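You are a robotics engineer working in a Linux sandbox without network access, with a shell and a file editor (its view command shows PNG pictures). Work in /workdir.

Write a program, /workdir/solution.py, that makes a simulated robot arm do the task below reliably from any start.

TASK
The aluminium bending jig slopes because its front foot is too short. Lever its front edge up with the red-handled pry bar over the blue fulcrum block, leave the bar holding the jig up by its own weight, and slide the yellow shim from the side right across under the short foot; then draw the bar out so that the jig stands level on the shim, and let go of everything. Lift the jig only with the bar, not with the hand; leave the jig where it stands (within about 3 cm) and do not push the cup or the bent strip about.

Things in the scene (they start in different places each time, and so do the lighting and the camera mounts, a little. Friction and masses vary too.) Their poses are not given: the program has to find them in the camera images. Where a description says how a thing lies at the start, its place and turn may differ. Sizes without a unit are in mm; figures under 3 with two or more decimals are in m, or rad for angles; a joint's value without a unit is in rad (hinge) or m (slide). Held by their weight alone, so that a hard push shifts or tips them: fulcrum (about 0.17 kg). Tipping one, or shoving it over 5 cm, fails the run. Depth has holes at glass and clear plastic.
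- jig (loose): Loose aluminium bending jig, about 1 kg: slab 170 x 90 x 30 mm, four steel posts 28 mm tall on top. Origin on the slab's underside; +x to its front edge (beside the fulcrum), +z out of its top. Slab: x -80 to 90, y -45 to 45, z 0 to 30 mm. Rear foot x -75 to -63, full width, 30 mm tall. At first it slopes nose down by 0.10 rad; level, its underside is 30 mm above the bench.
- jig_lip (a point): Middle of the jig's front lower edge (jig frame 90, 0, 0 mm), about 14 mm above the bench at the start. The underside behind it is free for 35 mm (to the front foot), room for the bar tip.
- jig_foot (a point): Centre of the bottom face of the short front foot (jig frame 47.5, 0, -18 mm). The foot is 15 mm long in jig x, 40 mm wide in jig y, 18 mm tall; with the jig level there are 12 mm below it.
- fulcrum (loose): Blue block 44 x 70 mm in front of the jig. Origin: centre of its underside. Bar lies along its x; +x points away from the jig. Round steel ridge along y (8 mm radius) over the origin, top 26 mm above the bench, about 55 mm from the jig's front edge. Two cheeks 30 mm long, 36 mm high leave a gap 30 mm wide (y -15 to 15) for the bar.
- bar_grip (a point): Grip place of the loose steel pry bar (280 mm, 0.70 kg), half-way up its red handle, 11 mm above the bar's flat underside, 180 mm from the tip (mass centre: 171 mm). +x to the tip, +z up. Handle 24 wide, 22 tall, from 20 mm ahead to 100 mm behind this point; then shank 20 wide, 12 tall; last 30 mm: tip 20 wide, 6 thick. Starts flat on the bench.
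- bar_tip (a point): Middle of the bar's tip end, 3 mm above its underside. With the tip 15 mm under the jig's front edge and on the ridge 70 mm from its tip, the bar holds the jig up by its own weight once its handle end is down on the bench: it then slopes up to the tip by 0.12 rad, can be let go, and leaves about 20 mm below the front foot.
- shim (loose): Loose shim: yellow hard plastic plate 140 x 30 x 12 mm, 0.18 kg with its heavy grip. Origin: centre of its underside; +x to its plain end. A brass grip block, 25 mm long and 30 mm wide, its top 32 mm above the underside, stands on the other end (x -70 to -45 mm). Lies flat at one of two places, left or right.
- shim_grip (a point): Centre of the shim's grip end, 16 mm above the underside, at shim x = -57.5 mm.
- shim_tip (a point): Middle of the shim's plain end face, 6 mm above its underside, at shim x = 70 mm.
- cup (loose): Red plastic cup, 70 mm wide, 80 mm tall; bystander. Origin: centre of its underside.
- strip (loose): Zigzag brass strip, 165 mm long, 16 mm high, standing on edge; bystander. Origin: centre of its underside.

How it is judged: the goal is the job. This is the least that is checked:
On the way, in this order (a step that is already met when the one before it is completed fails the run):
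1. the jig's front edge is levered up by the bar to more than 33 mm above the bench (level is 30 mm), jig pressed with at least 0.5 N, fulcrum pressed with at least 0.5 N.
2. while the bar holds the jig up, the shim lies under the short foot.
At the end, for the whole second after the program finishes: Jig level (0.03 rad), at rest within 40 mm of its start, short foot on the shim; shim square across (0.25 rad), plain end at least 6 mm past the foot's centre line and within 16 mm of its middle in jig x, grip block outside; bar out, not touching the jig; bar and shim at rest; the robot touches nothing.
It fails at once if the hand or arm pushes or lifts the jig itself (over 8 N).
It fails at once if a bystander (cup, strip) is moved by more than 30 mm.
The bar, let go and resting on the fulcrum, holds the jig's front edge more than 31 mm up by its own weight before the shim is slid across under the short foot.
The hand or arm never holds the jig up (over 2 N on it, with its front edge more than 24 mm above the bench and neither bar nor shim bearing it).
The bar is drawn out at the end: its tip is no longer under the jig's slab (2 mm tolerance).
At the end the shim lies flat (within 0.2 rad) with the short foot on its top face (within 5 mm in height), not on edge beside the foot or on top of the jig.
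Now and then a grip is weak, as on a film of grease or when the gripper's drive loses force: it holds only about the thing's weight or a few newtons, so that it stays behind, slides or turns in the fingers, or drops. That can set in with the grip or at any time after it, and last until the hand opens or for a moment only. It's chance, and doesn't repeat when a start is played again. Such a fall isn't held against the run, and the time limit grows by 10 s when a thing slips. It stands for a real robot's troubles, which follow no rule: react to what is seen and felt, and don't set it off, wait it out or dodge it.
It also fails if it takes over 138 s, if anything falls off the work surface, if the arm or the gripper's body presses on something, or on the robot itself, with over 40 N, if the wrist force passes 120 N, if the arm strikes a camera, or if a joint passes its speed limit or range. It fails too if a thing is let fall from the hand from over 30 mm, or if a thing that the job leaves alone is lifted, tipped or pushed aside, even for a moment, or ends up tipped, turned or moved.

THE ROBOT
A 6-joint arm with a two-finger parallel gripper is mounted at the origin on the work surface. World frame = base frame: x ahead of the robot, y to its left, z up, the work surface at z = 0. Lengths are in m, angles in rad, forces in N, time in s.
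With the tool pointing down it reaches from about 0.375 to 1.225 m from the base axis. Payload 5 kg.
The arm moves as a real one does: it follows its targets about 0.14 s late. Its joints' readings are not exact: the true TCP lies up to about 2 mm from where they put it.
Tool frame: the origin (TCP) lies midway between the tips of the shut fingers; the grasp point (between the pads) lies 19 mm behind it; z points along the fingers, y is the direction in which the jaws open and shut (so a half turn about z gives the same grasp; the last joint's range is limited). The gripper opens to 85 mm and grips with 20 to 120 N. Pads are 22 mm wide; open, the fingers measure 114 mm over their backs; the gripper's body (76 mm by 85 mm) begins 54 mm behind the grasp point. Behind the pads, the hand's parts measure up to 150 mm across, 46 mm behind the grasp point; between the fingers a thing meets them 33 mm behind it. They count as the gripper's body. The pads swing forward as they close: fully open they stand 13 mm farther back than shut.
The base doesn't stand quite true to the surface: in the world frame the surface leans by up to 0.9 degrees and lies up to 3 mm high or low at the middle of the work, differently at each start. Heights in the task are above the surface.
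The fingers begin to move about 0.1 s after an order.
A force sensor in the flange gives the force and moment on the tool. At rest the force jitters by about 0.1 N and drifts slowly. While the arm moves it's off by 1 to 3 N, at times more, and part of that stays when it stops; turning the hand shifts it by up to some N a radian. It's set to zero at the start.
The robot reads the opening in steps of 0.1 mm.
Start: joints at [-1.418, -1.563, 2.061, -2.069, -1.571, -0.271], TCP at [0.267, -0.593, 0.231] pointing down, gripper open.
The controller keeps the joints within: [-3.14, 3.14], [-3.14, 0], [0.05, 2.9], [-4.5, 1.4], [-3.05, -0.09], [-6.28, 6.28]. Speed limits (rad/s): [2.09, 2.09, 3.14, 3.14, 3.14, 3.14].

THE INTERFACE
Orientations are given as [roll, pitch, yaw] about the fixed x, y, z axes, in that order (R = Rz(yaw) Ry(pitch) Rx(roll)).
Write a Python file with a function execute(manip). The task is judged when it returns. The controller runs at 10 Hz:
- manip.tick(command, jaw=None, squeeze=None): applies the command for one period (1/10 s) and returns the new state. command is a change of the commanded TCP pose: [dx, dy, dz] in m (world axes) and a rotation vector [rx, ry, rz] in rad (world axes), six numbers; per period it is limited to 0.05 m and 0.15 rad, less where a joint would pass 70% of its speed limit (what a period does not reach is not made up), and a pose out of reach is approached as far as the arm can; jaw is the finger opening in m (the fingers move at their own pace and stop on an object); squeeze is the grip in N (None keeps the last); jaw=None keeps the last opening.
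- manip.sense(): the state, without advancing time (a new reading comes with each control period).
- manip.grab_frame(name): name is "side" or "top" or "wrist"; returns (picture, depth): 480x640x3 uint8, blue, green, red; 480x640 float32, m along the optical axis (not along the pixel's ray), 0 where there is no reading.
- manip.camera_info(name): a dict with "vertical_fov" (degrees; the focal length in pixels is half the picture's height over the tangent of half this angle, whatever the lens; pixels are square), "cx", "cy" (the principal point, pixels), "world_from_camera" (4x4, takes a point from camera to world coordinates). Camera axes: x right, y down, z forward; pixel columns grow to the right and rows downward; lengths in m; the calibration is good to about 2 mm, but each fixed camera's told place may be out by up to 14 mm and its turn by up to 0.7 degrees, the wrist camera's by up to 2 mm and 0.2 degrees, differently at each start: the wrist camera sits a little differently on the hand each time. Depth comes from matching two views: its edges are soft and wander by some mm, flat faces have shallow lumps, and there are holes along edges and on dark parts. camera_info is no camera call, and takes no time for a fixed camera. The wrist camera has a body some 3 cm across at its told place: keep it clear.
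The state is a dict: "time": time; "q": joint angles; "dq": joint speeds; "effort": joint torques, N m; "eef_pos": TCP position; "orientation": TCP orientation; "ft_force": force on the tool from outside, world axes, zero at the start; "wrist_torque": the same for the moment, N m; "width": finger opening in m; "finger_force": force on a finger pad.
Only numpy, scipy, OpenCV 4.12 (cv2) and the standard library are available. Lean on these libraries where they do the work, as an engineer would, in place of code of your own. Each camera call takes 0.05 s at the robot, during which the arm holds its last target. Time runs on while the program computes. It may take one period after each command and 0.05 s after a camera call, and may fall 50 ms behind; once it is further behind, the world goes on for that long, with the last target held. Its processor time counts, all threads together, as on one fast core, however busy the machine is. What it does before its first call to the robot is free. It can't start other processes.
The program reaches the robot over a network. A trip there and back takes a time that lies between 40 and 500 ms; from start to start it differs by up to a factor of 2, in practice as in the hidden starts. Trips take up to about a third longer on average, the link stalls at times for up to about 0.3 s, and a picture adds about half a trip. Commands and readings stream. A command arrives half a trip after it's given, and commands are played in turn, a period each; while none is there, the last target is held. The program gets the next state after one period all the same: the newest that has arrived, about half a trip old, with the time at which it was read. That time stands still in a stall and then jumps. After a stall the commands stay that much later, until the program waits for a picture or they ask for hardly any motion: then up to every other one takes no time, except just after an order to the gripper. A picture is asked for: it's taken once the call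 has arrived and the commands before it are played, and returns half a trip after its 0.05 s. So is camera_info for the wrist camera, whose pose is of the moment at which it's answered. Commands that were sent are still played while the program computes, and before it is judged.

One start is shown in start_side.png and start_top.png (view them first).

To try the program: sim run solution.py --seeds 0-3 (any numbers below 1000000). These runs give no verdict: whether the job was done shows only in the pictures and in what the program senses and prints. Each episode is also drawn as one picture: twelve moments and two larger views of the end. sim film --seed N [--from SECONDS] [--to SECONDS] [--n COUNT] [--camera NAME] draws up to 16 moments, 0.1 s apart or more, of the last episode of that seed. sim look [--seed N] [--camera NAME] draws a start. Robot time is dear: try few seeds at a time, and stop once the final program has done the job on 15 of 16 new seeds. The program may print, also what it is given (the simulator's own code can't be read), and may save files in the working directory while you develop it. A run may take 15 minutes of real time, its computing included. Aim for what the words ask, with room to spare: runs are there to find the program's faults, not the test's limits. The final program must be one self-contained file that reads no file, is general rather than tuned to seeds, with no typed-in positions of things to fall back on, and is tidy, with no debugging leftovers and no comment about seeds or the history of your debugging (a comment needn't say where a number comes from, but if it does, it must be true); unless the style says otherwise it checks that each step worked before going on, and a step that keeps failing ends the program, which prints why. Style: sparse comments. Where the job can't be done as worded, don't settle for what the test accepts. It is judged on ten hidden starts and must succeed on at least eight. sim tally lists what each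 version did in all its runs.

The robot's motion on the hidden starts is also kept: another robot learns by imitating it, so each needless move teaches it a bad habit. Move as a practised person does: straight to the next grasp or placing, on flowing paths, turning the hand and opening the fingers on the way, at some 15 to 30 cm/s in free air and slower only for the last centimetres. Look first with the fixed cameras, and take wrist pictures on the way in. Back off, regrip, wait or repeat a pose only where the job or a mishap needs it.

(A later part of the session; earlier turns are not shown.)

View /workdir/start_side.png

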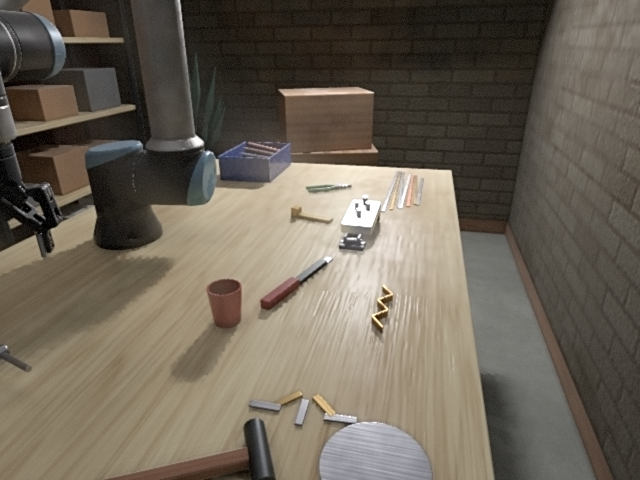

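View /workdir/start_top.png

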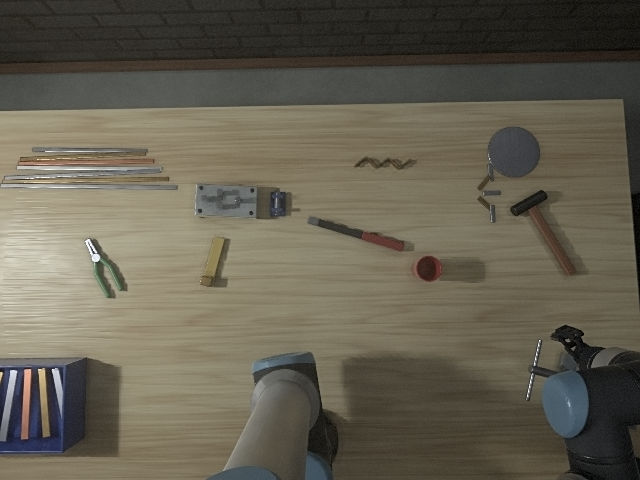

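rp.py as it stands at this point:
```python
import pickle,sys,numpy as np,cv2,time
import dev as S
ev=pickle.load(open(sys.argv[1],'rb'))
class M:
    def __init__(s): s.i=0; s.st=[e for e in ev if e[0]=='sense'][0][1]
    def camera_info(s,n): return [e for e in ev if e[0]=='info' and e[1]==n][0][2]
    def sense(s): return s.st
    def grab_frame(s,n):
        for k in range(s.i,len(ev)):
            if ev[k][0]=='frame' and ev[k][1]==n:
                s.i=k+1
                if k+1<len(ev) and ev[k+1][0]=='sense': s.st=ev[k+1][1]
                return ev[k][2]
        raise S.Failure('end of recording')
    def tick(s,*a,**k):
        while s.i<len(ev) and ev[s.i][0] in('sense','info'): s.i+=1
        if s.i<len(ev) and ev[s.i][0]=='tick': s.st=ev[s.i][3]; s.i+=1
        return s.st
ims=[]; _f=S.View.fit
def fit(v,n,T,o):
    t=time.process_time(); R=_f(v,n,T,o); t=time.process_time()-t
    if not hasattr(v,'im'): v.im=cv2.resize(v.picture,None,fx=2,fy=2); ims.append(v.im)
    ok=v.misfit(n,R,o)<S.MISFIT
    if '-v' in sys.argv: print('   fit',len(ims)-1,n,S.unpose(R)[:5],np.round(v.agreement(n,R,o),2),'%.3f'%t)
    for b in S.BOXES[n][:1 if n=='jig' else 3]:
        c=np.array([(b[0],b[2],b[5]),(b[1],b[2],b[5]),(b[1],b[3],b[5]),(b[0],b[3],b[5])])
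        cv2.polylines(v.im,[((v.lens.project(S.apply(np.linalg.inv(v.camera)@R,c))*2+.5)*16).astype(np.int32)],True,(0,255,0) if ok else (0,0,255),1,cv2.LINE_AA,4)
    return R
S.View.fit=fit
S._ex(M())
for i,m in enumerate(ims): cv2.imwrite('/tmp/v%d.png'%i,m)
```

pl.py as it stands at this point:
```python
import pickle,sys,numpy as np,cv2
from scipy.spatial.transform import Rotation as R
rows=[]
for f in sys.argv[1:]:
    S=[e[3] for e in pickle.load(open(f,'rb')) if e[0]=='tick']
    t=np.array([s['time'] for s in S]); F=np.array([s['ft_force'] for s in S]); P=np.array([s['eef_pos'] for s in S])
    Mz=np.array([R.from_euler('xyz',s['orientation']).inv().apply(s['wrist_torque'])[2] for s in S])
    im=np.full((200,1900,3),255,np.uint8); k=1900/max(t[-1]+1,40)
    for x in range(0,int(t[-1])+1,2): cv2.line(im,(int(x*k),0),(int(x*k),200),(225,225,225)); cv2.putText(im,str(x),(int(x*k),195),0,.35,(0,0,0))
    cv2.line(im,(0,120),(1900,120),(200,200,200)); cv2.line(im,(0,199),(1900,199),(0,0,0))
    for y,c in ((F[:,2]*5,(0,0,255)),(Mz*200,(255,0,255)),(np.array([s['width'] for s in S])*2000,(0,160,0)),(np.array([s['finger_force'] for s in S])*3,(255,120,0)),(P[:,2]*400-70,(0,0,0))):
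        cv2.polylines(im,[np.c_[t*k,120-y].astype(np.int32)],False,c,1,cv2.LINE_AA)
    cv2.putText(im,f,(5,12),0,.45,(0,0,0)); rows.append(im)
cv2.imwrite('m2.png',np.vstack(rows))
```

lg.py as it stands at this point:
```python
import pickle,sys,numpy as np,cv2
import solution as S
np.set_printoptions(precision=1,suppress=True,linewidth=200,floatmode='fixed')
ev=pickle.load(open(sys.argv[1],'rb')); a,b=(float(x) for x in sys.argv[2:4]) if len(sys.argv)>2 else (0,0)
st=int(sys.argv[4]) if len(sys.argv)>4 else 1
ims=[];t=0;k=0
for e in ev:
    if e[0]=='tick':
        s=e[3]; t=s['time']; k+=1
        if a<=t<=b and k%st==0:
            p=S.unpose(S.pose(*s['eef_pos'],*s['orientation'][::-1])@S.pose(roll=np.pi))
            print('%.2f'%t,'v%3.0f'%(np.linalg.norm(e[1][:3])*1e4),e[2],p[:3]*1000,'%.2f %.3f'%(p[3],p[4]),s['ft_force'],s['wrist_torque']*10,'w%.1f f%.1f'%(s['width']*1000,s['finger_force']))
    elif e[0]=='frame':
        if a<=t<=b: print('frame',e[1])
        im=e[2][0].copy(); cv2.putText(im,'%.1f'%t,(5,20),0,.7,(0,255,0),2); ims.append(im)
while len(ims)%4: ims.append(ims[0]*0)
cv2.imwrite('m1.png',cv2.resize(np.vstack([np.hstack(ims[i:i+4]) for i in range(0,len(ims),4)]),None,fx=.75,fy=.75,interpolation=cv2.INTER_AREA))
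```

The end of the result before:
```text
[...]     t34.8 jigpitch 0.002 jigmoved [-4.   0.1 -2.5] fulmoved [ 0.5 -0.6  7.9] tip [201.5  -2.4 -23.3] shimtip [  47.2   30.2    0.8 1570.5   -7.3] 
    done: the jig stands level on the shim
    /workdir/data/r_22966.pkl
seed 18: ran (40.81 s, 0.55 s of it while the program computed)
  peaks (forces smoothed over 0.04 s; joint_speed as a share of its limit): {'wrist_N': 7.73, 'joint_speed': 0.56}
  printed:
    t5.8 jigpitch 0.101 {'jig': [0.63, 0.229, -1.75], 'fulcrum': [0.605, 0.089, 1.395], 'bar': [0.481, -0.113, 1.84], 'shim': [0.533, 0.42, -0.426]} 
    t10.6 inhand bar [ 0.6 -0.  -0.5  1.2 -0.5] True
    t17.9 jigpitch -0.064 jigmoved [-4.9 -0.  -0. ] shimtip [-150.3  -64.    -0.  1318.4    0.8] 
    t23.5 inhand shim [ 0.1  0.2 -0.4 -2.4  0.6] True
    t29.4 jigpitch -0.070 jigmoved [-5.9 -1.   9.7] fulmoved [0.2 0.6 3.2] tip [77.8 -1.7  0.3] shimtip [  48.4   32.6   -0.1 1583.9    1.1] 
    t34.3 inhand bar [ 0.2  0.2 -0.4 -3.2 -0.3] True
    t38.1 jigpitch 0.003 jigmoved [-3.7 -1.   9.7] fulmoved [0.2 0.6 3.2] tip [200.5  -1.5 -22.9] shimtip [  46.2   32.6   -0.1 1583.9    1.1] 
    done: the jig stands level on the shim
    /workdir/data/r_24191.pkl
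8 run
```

```bash
cd /workdir; export OMP_NUM_THREADS=1 OPENBLAS_NUM_THREADS=1; python3 rp.py data/r_20166.pkl -v | cut -c1-170 | sed -n '18,200p'; python3 pl.py data/r_20166.pkl data/r_23330.pkl data/r_19169.pkl; python3 lg.py data/r_20166.pkl 60 64.5
```

View /workdir/m1.png

View /workdir/m2.png

```text
   fit 6 jig [ 0.6525  0.2753  0.0357 -1.7509 -0.0778] [0.51 0.  ] 0.019
   fit 6 shim [ 0.6069  0.2354  0.0002 -0.1598 -0.0072] [0.43 0.  ] 0.028
   fit 6 fulcrum [ 0.6295  0.1221 -0.      1.4605  0.    ] [0.65 0.  ] 0.020
t29.4 jigpitch -0.078 jigmoved [-5.7  0.2 -0.9] fulmoved [-0.2 -0.4 -1.8] tip [78.1 -2.   0.3] shimtip [  46.    32.3    0.7 1591.1   -7.2] 
   fit 7 bar [ 0.606  -0.099   0.049   1.4634 -0.0016] [0.49 0.  ] 0.063
t34.1 inhand bar [-0.2 -0.4 -0.7 -0.7 -0.7] True
   fit 8 bar [ 0.6056 -0.0978 -0.      1.4649 -0.0016] [0.87 0.  ] 0.025
   fit 8 jig [ 0.6521  0.273   0.03   -1.7509  0.    ] [0. 0.] 0.000
   fit 8 shim [ 0.6069  0.2354  0.0002 -0.1598 -0.0072] [0. 0.] 0.000
   fit 8 shim [ 0.7889 -0.0406 -0.0119  1.9545  0.0071] [0.62 0.05] 0.078
   fit 8 shim [ 0.7859 -0.1547 -0.0123 -1.9573  0.0093] [0.74 0.02] 0.083
   fit 8 fulcrum [ 0.6295  0.1221 -0.      1.4605  0.    ] [0. 0.] 0.000
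   fit 9 jig [ 0.6522  0.2723  0.0301 -1.7545 -0.001 ] [0.91 0.02] 0.017
   fit 9 fulcrum [ 0.6298  0.1228 -0.      1.4667  0.    ] [0.93 0.  ] 0.010
t37.8 jigpitch -0.001 jigmoved [-3.4  0.2 -0.9] fulmoved [-0.2 -0.4 -1.8] tip [200.6   7.9 -24. ] shimtip [ 465.4  194.   -12.9 -206.4    9.3] 
not ready for finish: next comes lever_up
   fit 10 bar [ 0.6049 -0.0985 -0.      1.4626 -0.0014] [0.83 0.  ] 0.028
   fit 10 fulcrum [0.6295 0.1221 0.     1.4592 0.    ] [0.86 0.  ] 0.008
   fit 10 jig [ 0.652   0.273   0.03   -1.7454 -0.0002] [0.1 0. ] 0.018
   fit 10 jig [0.6865 0.2227 0.03   2.9877 0.0002] [0.09 0.11] 0.058
   fit 10 jig [0.6865 0.2227 0.03   2.9877 0.0002] [0.09 0.11] 0.057
   fit 11 jig [ 0.6516  0.2724  0.0301 -1.7552 -0.0008] [0.91 0.02] 0.016
t40.5 jigpitch -0.001 jigmoved [-3.4  0.2 -0.9] fulmoved [-0.2 -0.4 -3.1] tip [201.4   7.8 -24. ] 
   fit 12 bar [ 0.614  -0.0161  0.0798  1.459   0.1983] [0.5 0. ] 0.069
t45.7 inhand bar [-0.  -0.3 -0.9 -1.   0.4] True
   fit 13 shim [ 0.7608 -0.1526 -0.0221 -2.2371 -0.1501] [0.39 0.61] 0.050
   fit 13 shim [ 0.6153 -0.0014 -0.0266 -1.6123 -0.1944] [0.06 0.47] 0.023
   fit 13 shim [ 0.6153 -0.0013 -0.0168  1.3345 -0.0101] [0.21 0.2 ] 0.022
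   fit 13 jig [ 0.6525  0.2754  0.0359 -1.7509 -0.08  ] [0. 0.] 0.000
   fit 14 shim [ 0.7859 -0.1547 -0.0123 -1.9573  0.0093] [0. 0.] 0.007
   fit 14 shim [ 0.471   0.5767 -0.0092  0.2219 -0.2515] [0.81 0.19] 0.037
   fit 14 shim [ 0.6087  0.2349  0.0004 -0.1884 -0.0341] [0.48 0.  ] 0.028
   fit 14 jig [ 0.6526  0.2754  0.0362 -1.7482 -0.0839] [0.88 0.03] 0.015
t53.1 jigpitch -0.084 jigmoved [-5.9  0.2 -0.9] shimtip [  48.4   34.1    2.8 1562.5  -34.1] 
   fit 15 shim [ 0.606   0.2327  0.0001 -0.1884 -0.0052] [0.44 0.  ] 0.034
   fit 15 jig [ 0.6519  0.2735  0.0361 -1.7442 -0.0831] [0.85 0.  ] 0.053
t57.0 jigpitch -0.083 jigmoved [-3.8 -0.1  5.8] shimtip [  49.2   31.8    0.5 1555.7   -5.2] 
not ready for slide_shim: next comes draw_out
   fit 16 bar [ 0.6194  0.0317  0.0146  1.4592 -0.125 ] [0. 0.] 0.000
   fit 16 jig [ 0.6519  0.2735  0.0361 -1.7442 -0.0831] [0. 0.] 0.000
   fit 16 shim [ 0.606   0.2327  0.0001 -0.1884 -0.0052] [0. 0.] 0.000
   fit 16 shim [ 0.4792  0.5748 -0.0099  0.3679 -0.1757] [0.5  0.41] 0.050
   fit 16 shim [ 0.4764  0.5617 -0.0121  0.6459 -0.3039] [0.41 0.49] 0.075
   fit 16 fulcrum [0.6295 0.1221 0.     1.4592 0.    ] [0. 0.] 0.000
   fit 16 fulcrum [0.6616 0.324  0.     1.3798 0.    ] [0. 0.] 0.039
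   fit 16 fulcrum [ 0.6616  0.324   0.     -1.7618  0.    ] [0. 0.] 0.037
   fit 17 bar [ 0.6188  0.0331  0.0136  1.4617 -0.1395] [0.92 0.02] 0.016
   fit 17 jig [ 0.6526  0.2755  0.0361 -1.7458 -0.0822] [0.89 0.03] 0.015
   fit 17 shim [ 0.6077  0.2354 -0.0002 -0.1927 -0.0009] [0.5 0. ] 0.024
   fit 17 fulcrum [0.6295 0.1234 0.     1.4735 0.    ] [0.66 0.  ] 0.009
t60.1 jigpitch -0.082 jigmoved [-3.8 -0.1  5.8] fulmoved [-0.2 -0.4 -3.1] tip [73.4 -0.8  0.1] shimtip [  49.2   31.8    0.5 1555.7   -5.2] 
draw_out: the bar slipped out of the fingers
   fit 18 bar [0.6194 0.0317 0.     1.4592 0.    ] [0. 0.] 0.000
   fit 18 jig [ 0.6519  0.2735  0.0361 -1.7442 -0.0822] [0. 0.] 0.000
   fit 18 shim [ 0.606   0.2327  0.0001 -0.1884 -0.0052] [0. 0.] 0.000
   fit 18 shim [ 0.4803  0.5751 -0.0101  0.3606 -0.1688] [0.53 0.39] 0.051
   fit 18 shim [ 0.4771  0.5616 -0.0129  0.6513 -0.3222] [0.4  0.52] 0.075
   fit 18 fulcrum [0.6295 0.1221 0.     1.4592 0.    ] [0. 0.] 0.000
   fit 18 fulcrum [ 0.6565  0.3174 -0.      1.0739  0.    ] [0. 0.] 0.020
   fit 18 fulcrum [ 0.6565  0.3174  0.     -2.0677  0.    ] [0. 0.] 0.020
   fit 19 bar [ 0.6185  0.0323  0.0127  1.4572 -0.1394] [0.94 0.01] 0.029
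   fit 19 jig [ 0.6531  0.2756  0.036  -1.741  -0.0818] [0.89 0.04] 0.015
   fit 19 shim [ 0.6083  0.2373 -0.0005 -0.1222 -0.007 ] [0.5 0. ] 0.018
   fit 19 fulcrum [0.6289 0.1238 0.     1.488  0.    ] [0.65 0.  ] 0.012
t65.7 jigpitch -0.082 jigmoved [-3.8 -0.1  5.8] fulmoved [-0.2 -0.4 -3.1] tip [73.4 -1.4  0.6] shimtip [  39.6   33.2    0.  1622.    -7. ] 
draw_out: the bar slipped out of the fingers
   fit 20 bar [0.6185 0.0323 0.     1.4572 0.    ] [0. 0.] 0.000
   fit 20 jig [ 0.6519  0.2735  0.036  -1.7442 -0.0818] [0. 0.] 0.000
   fit 20 shim [ 0.6083  0.2373 -0.0005 -0.1222 -0.007 ] [0. 0.] 0.000
   fit 20 shim [ 0.482   0.576  -0.0097  0.3575 -0.1669] [0.52 0.41] 0.048
   fit 20 shim [ 0.4774  0.5615 -0.0132  0.6656 -0.3295] [0.42 0.5 ] 0.078
   fit 20 fulcrum [0.6295 0.1221 0.     1.4592 0.    ] [0. 0.] 0.000
   fit 20 fulcrum [0.6609 0.3243 0.     1.4021 0.    ] [0. 0.] 0.035
   fit 20 fulcrum [ 0.6609  0.3243  0.     -1.7395  0.    ] [0. 0.] 0.034
   fit 21 bar [ 0.6187  0.0328  0.0141  1.4567 -0.1407] [0.93 0.01] 0.025
   fit 21 jig [ 0.6524  0.2755  0.0361 -1.743  -0.0829] [0.89 0.02] 0.015
   fit 21 shim [ 0.6095  0.2369  0.0026 -0.155  -0.0604] [0.5 0. ] 0.034
   fit 21 fulcrum [ 0.6298  0.1229 -0.      1.4391  0.    ] [0.65 0.  ] 0.014
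t71.2 jigpitch -0.083 jigmoved [-3.8 -0.1  5.8] fulmoved [-0.2 -0.4 -3.1] tip [73.1 -1.2  2.2] shimtip [  39.6   33.2    0.  1622.    -7. ] 
draw_out: the bar slipped out of the fingers
stopped: draw_out keeps failing
61.08 v 40 0.052 [446.6 496.6 181.6] 0.55 -0.448 [ 1.6 -2.8 -1.0] [-5.7  6.8  0.9] w52.1 f0.0
61.17 v107 0.052 [446.6 496.6 181.6] 0.55 -0.448 [ 1.7 -2.7 -1.0] [-5.7  6.7  0.9] w52.1 f0.0
61.27 v173 0.052 [446.6 496.6 181.6] 0.55 -0.448 [ 1.4 -2.9 -0.9] [-5.7  6.7  1.0] w52.1 f0.0
61.35 v239 0.052 [446.6 496.6 181.6] 0.55 -0.448 [ 1.6 -2.8 -0.9] [-5.6  6.7  1.0] w52.1 f0.0
61.37 v255 0.052 [446.6 496.6 181.6] 0.55 -0.448 [ 1.5 -2.9 -0.9] [-5.7  6.7  1.0] w52.1 f0.0
61.47 v223 0.052 [446.6 496.6 180.7] 0.56 -0.446 [ 1.2 -3.4 -0.7] [-5.7  6.6  1.0] w52.1 f0.0
61.67 v187 0.052 [446.5 495.6 164.9] 0.58 -0.411 [ 1.3 -3.0  1.2] [-4.8  6.4  0.9] w52.1 f0.0
61.79 v144 0.052 [446.2 494.3 144.3] 0.60 -0.364 [ 2.0 -4.0  1.2] [-3.5  6.3  0.9] w52.1 f0.0
61.88 v109 0.052 [446.0 493.3 125.3] 0.62 -0.322 [ 2.9 -1.6 -0.6] [-2.0  6.3  0.7] w52.1 f0.0
61.98 v 74 0.052 [445.6 492.5 101.6] 0.64 -0.274 [ 0.8 -1.4  1.2] [-0.5  6.6  0.7] w52.1 f0.0
62.03 v 41 0.052 [445.3 492.3  88.5] 0.64 -0.250 [ 1.6 -2.1  1.2] [0.4 6.7 0.8] w52.1 f0.0
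62.13 v 18 0.052 [445.0 492.6  68.5] 0.65 -0.221 [ 3.6 -1.6  0.4] [1.1 6.8 1.0] w52.1 f0.0
62.27 v  0 0.0 [444.9 494.0  46.7] 0.66 -0.205 [ 1.8 -1.8  0.4] [1.5 6.7 1.0] w52.1 f0.0
62.38 v  0 0.0 [444.7 494.9  36.7] 0.66 -0.202 [ 2.1 -2.7  0.3] [1.3 6.5 0.9] w52.1 f0.0
62.48 v  0 0.0 [444.9 495.7  30.2] 0.66 -0.201 [ 1.4 -1.1  0.8] [1.5 6.6 0.7] w52.1 f0.0
62.58 v  0 0.0 [444.8 496.2  25.5] 0.66 -0.201 [ 1.9 -1.4  0.2] [1.5 6.6 0.7] w52.1 f0.0
62.67 v  0 0.0 [444.9 496.6  22.5] 0.66 -0.201 [ 2.1 -1.4  0.7] [1.5 6.6 0.7] w52.1 f0.0
62.77 v  7 None [444.9 496.8  21.4] 0.66 -0.201 [ 1.8 -1.3  0.5] [1.5 6.5 0.6] w42.5 f0.0
62.87 v 20 None [444.9 496.8  21.2] 0.66 -0.201 [ 1.8 -1.6  0.7] [1.5 6.5 0.7] w28.8 f0.0
62.94 v 32 None [444.9 496.8  21.1] 0.66 -0.201 [ 1.9 -1.6  0.8] [1.5 6.4 0.7] w17.5 f0.0
63.09 v 44 None [444.9 496.9  21.1] 0.66 -0.201 [ 1.8 -1.5  0.6] [1.5 6.4 0.7] w0.1 f0.0
63.19 v  0 None [444.9 496.8  21.2] 0.66 -0.201 [ 1.7 -1.8  0.5] [1.3 6.4 0.6] w0.0 f0.0
63.26 v  0 0.052 [444.9 496.8  21.4] 0.66 -0.198 [ 1.3 -1.9 -0.1] [1.4 6.4 0.6] w0.0 f0.0
63.36 v  0 0.052 [444.9 496.7  22.6] 0.66 -0.188 [ 1.8 -1.8 -0.5] [1.7 6.3 0.5] w0.0 f0.0
63.47 v  0 0.052 [444.9 496.6  25.1] 0.66 -0.167 [ 1.3 -2.2 -0.4] [2.1 6.3 0.5] w0.0 f0.0
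63.57 v 21 0.052 [445.0 496.8  28.6] 0.67 -0.140 [ 2.0 -1.0 -0.2] [4.0 5.8 1.0] w0.0 f0.0
63.67 v 57 0.052 [445.2 497.2  30.8] 0.67 -0.126 [ 2.5 -2.1 -0.1] [4.1 5.8 1.1] w0.0 f0.0
63.77 v 95 0.052 [445.1 497.1  31.3] 0.67 -0.121 [ 2.5 -1.5  0.3] [3.9 6.0 0.8] w8.4 f0.0
63.87 v155 0.052 [445.0 497.0  31.4] 0.67 -0.120 [ 2.7 -1.1  0.1] [3.9 6.0 0.8] w23.3 f0.0
63.96 v204 0.052 [445.0 497.0  31.5] 0.67 -0.120 [ 2.6 -1.3 -0.2] [3.9 6.1 0.8] w37.0 f0.0
64.04 v232 0.052 [445.0 496.9  32.2] 0.67 -0.119 [ 2.0 -1.6 -0.3] [3.9 6.2 0.8] w49.5 f0.0
64.14 v256 0.052 [445.0 496.8  35.3] 0.67 -0.119 [ 2.4 -1.8  0.3] [4.0 6.2 0.7] w52.1 f0.0
64.28 v214 0.052 [445.1 496.7  44.7] 0.67 -0.121 [ 2.5 -0.1 -1.0] [4.5 6.4 0.8] w52.1 f0.0
64.37 v151 0.052 [445.2 496.8  56.1] 0.67 -0.132 [ 1.4 -0.3 -0.7] [4.5 6.3 0.8] w52.1 f0.0
64.37 v 87 0.052 [445.2 496.8  56.1] 0.67 -0.132 [ 1.4 -0.3 -0.7] [4.5 6.3 0.8] w52.1 f0.0
64.37 v 24 0.052 [445.2 496.8  56.1] 0.67 -0.132 [ 1.4 -0.3 -0.7] [4.5 6.3 0.8] w52.1 f0.0
```

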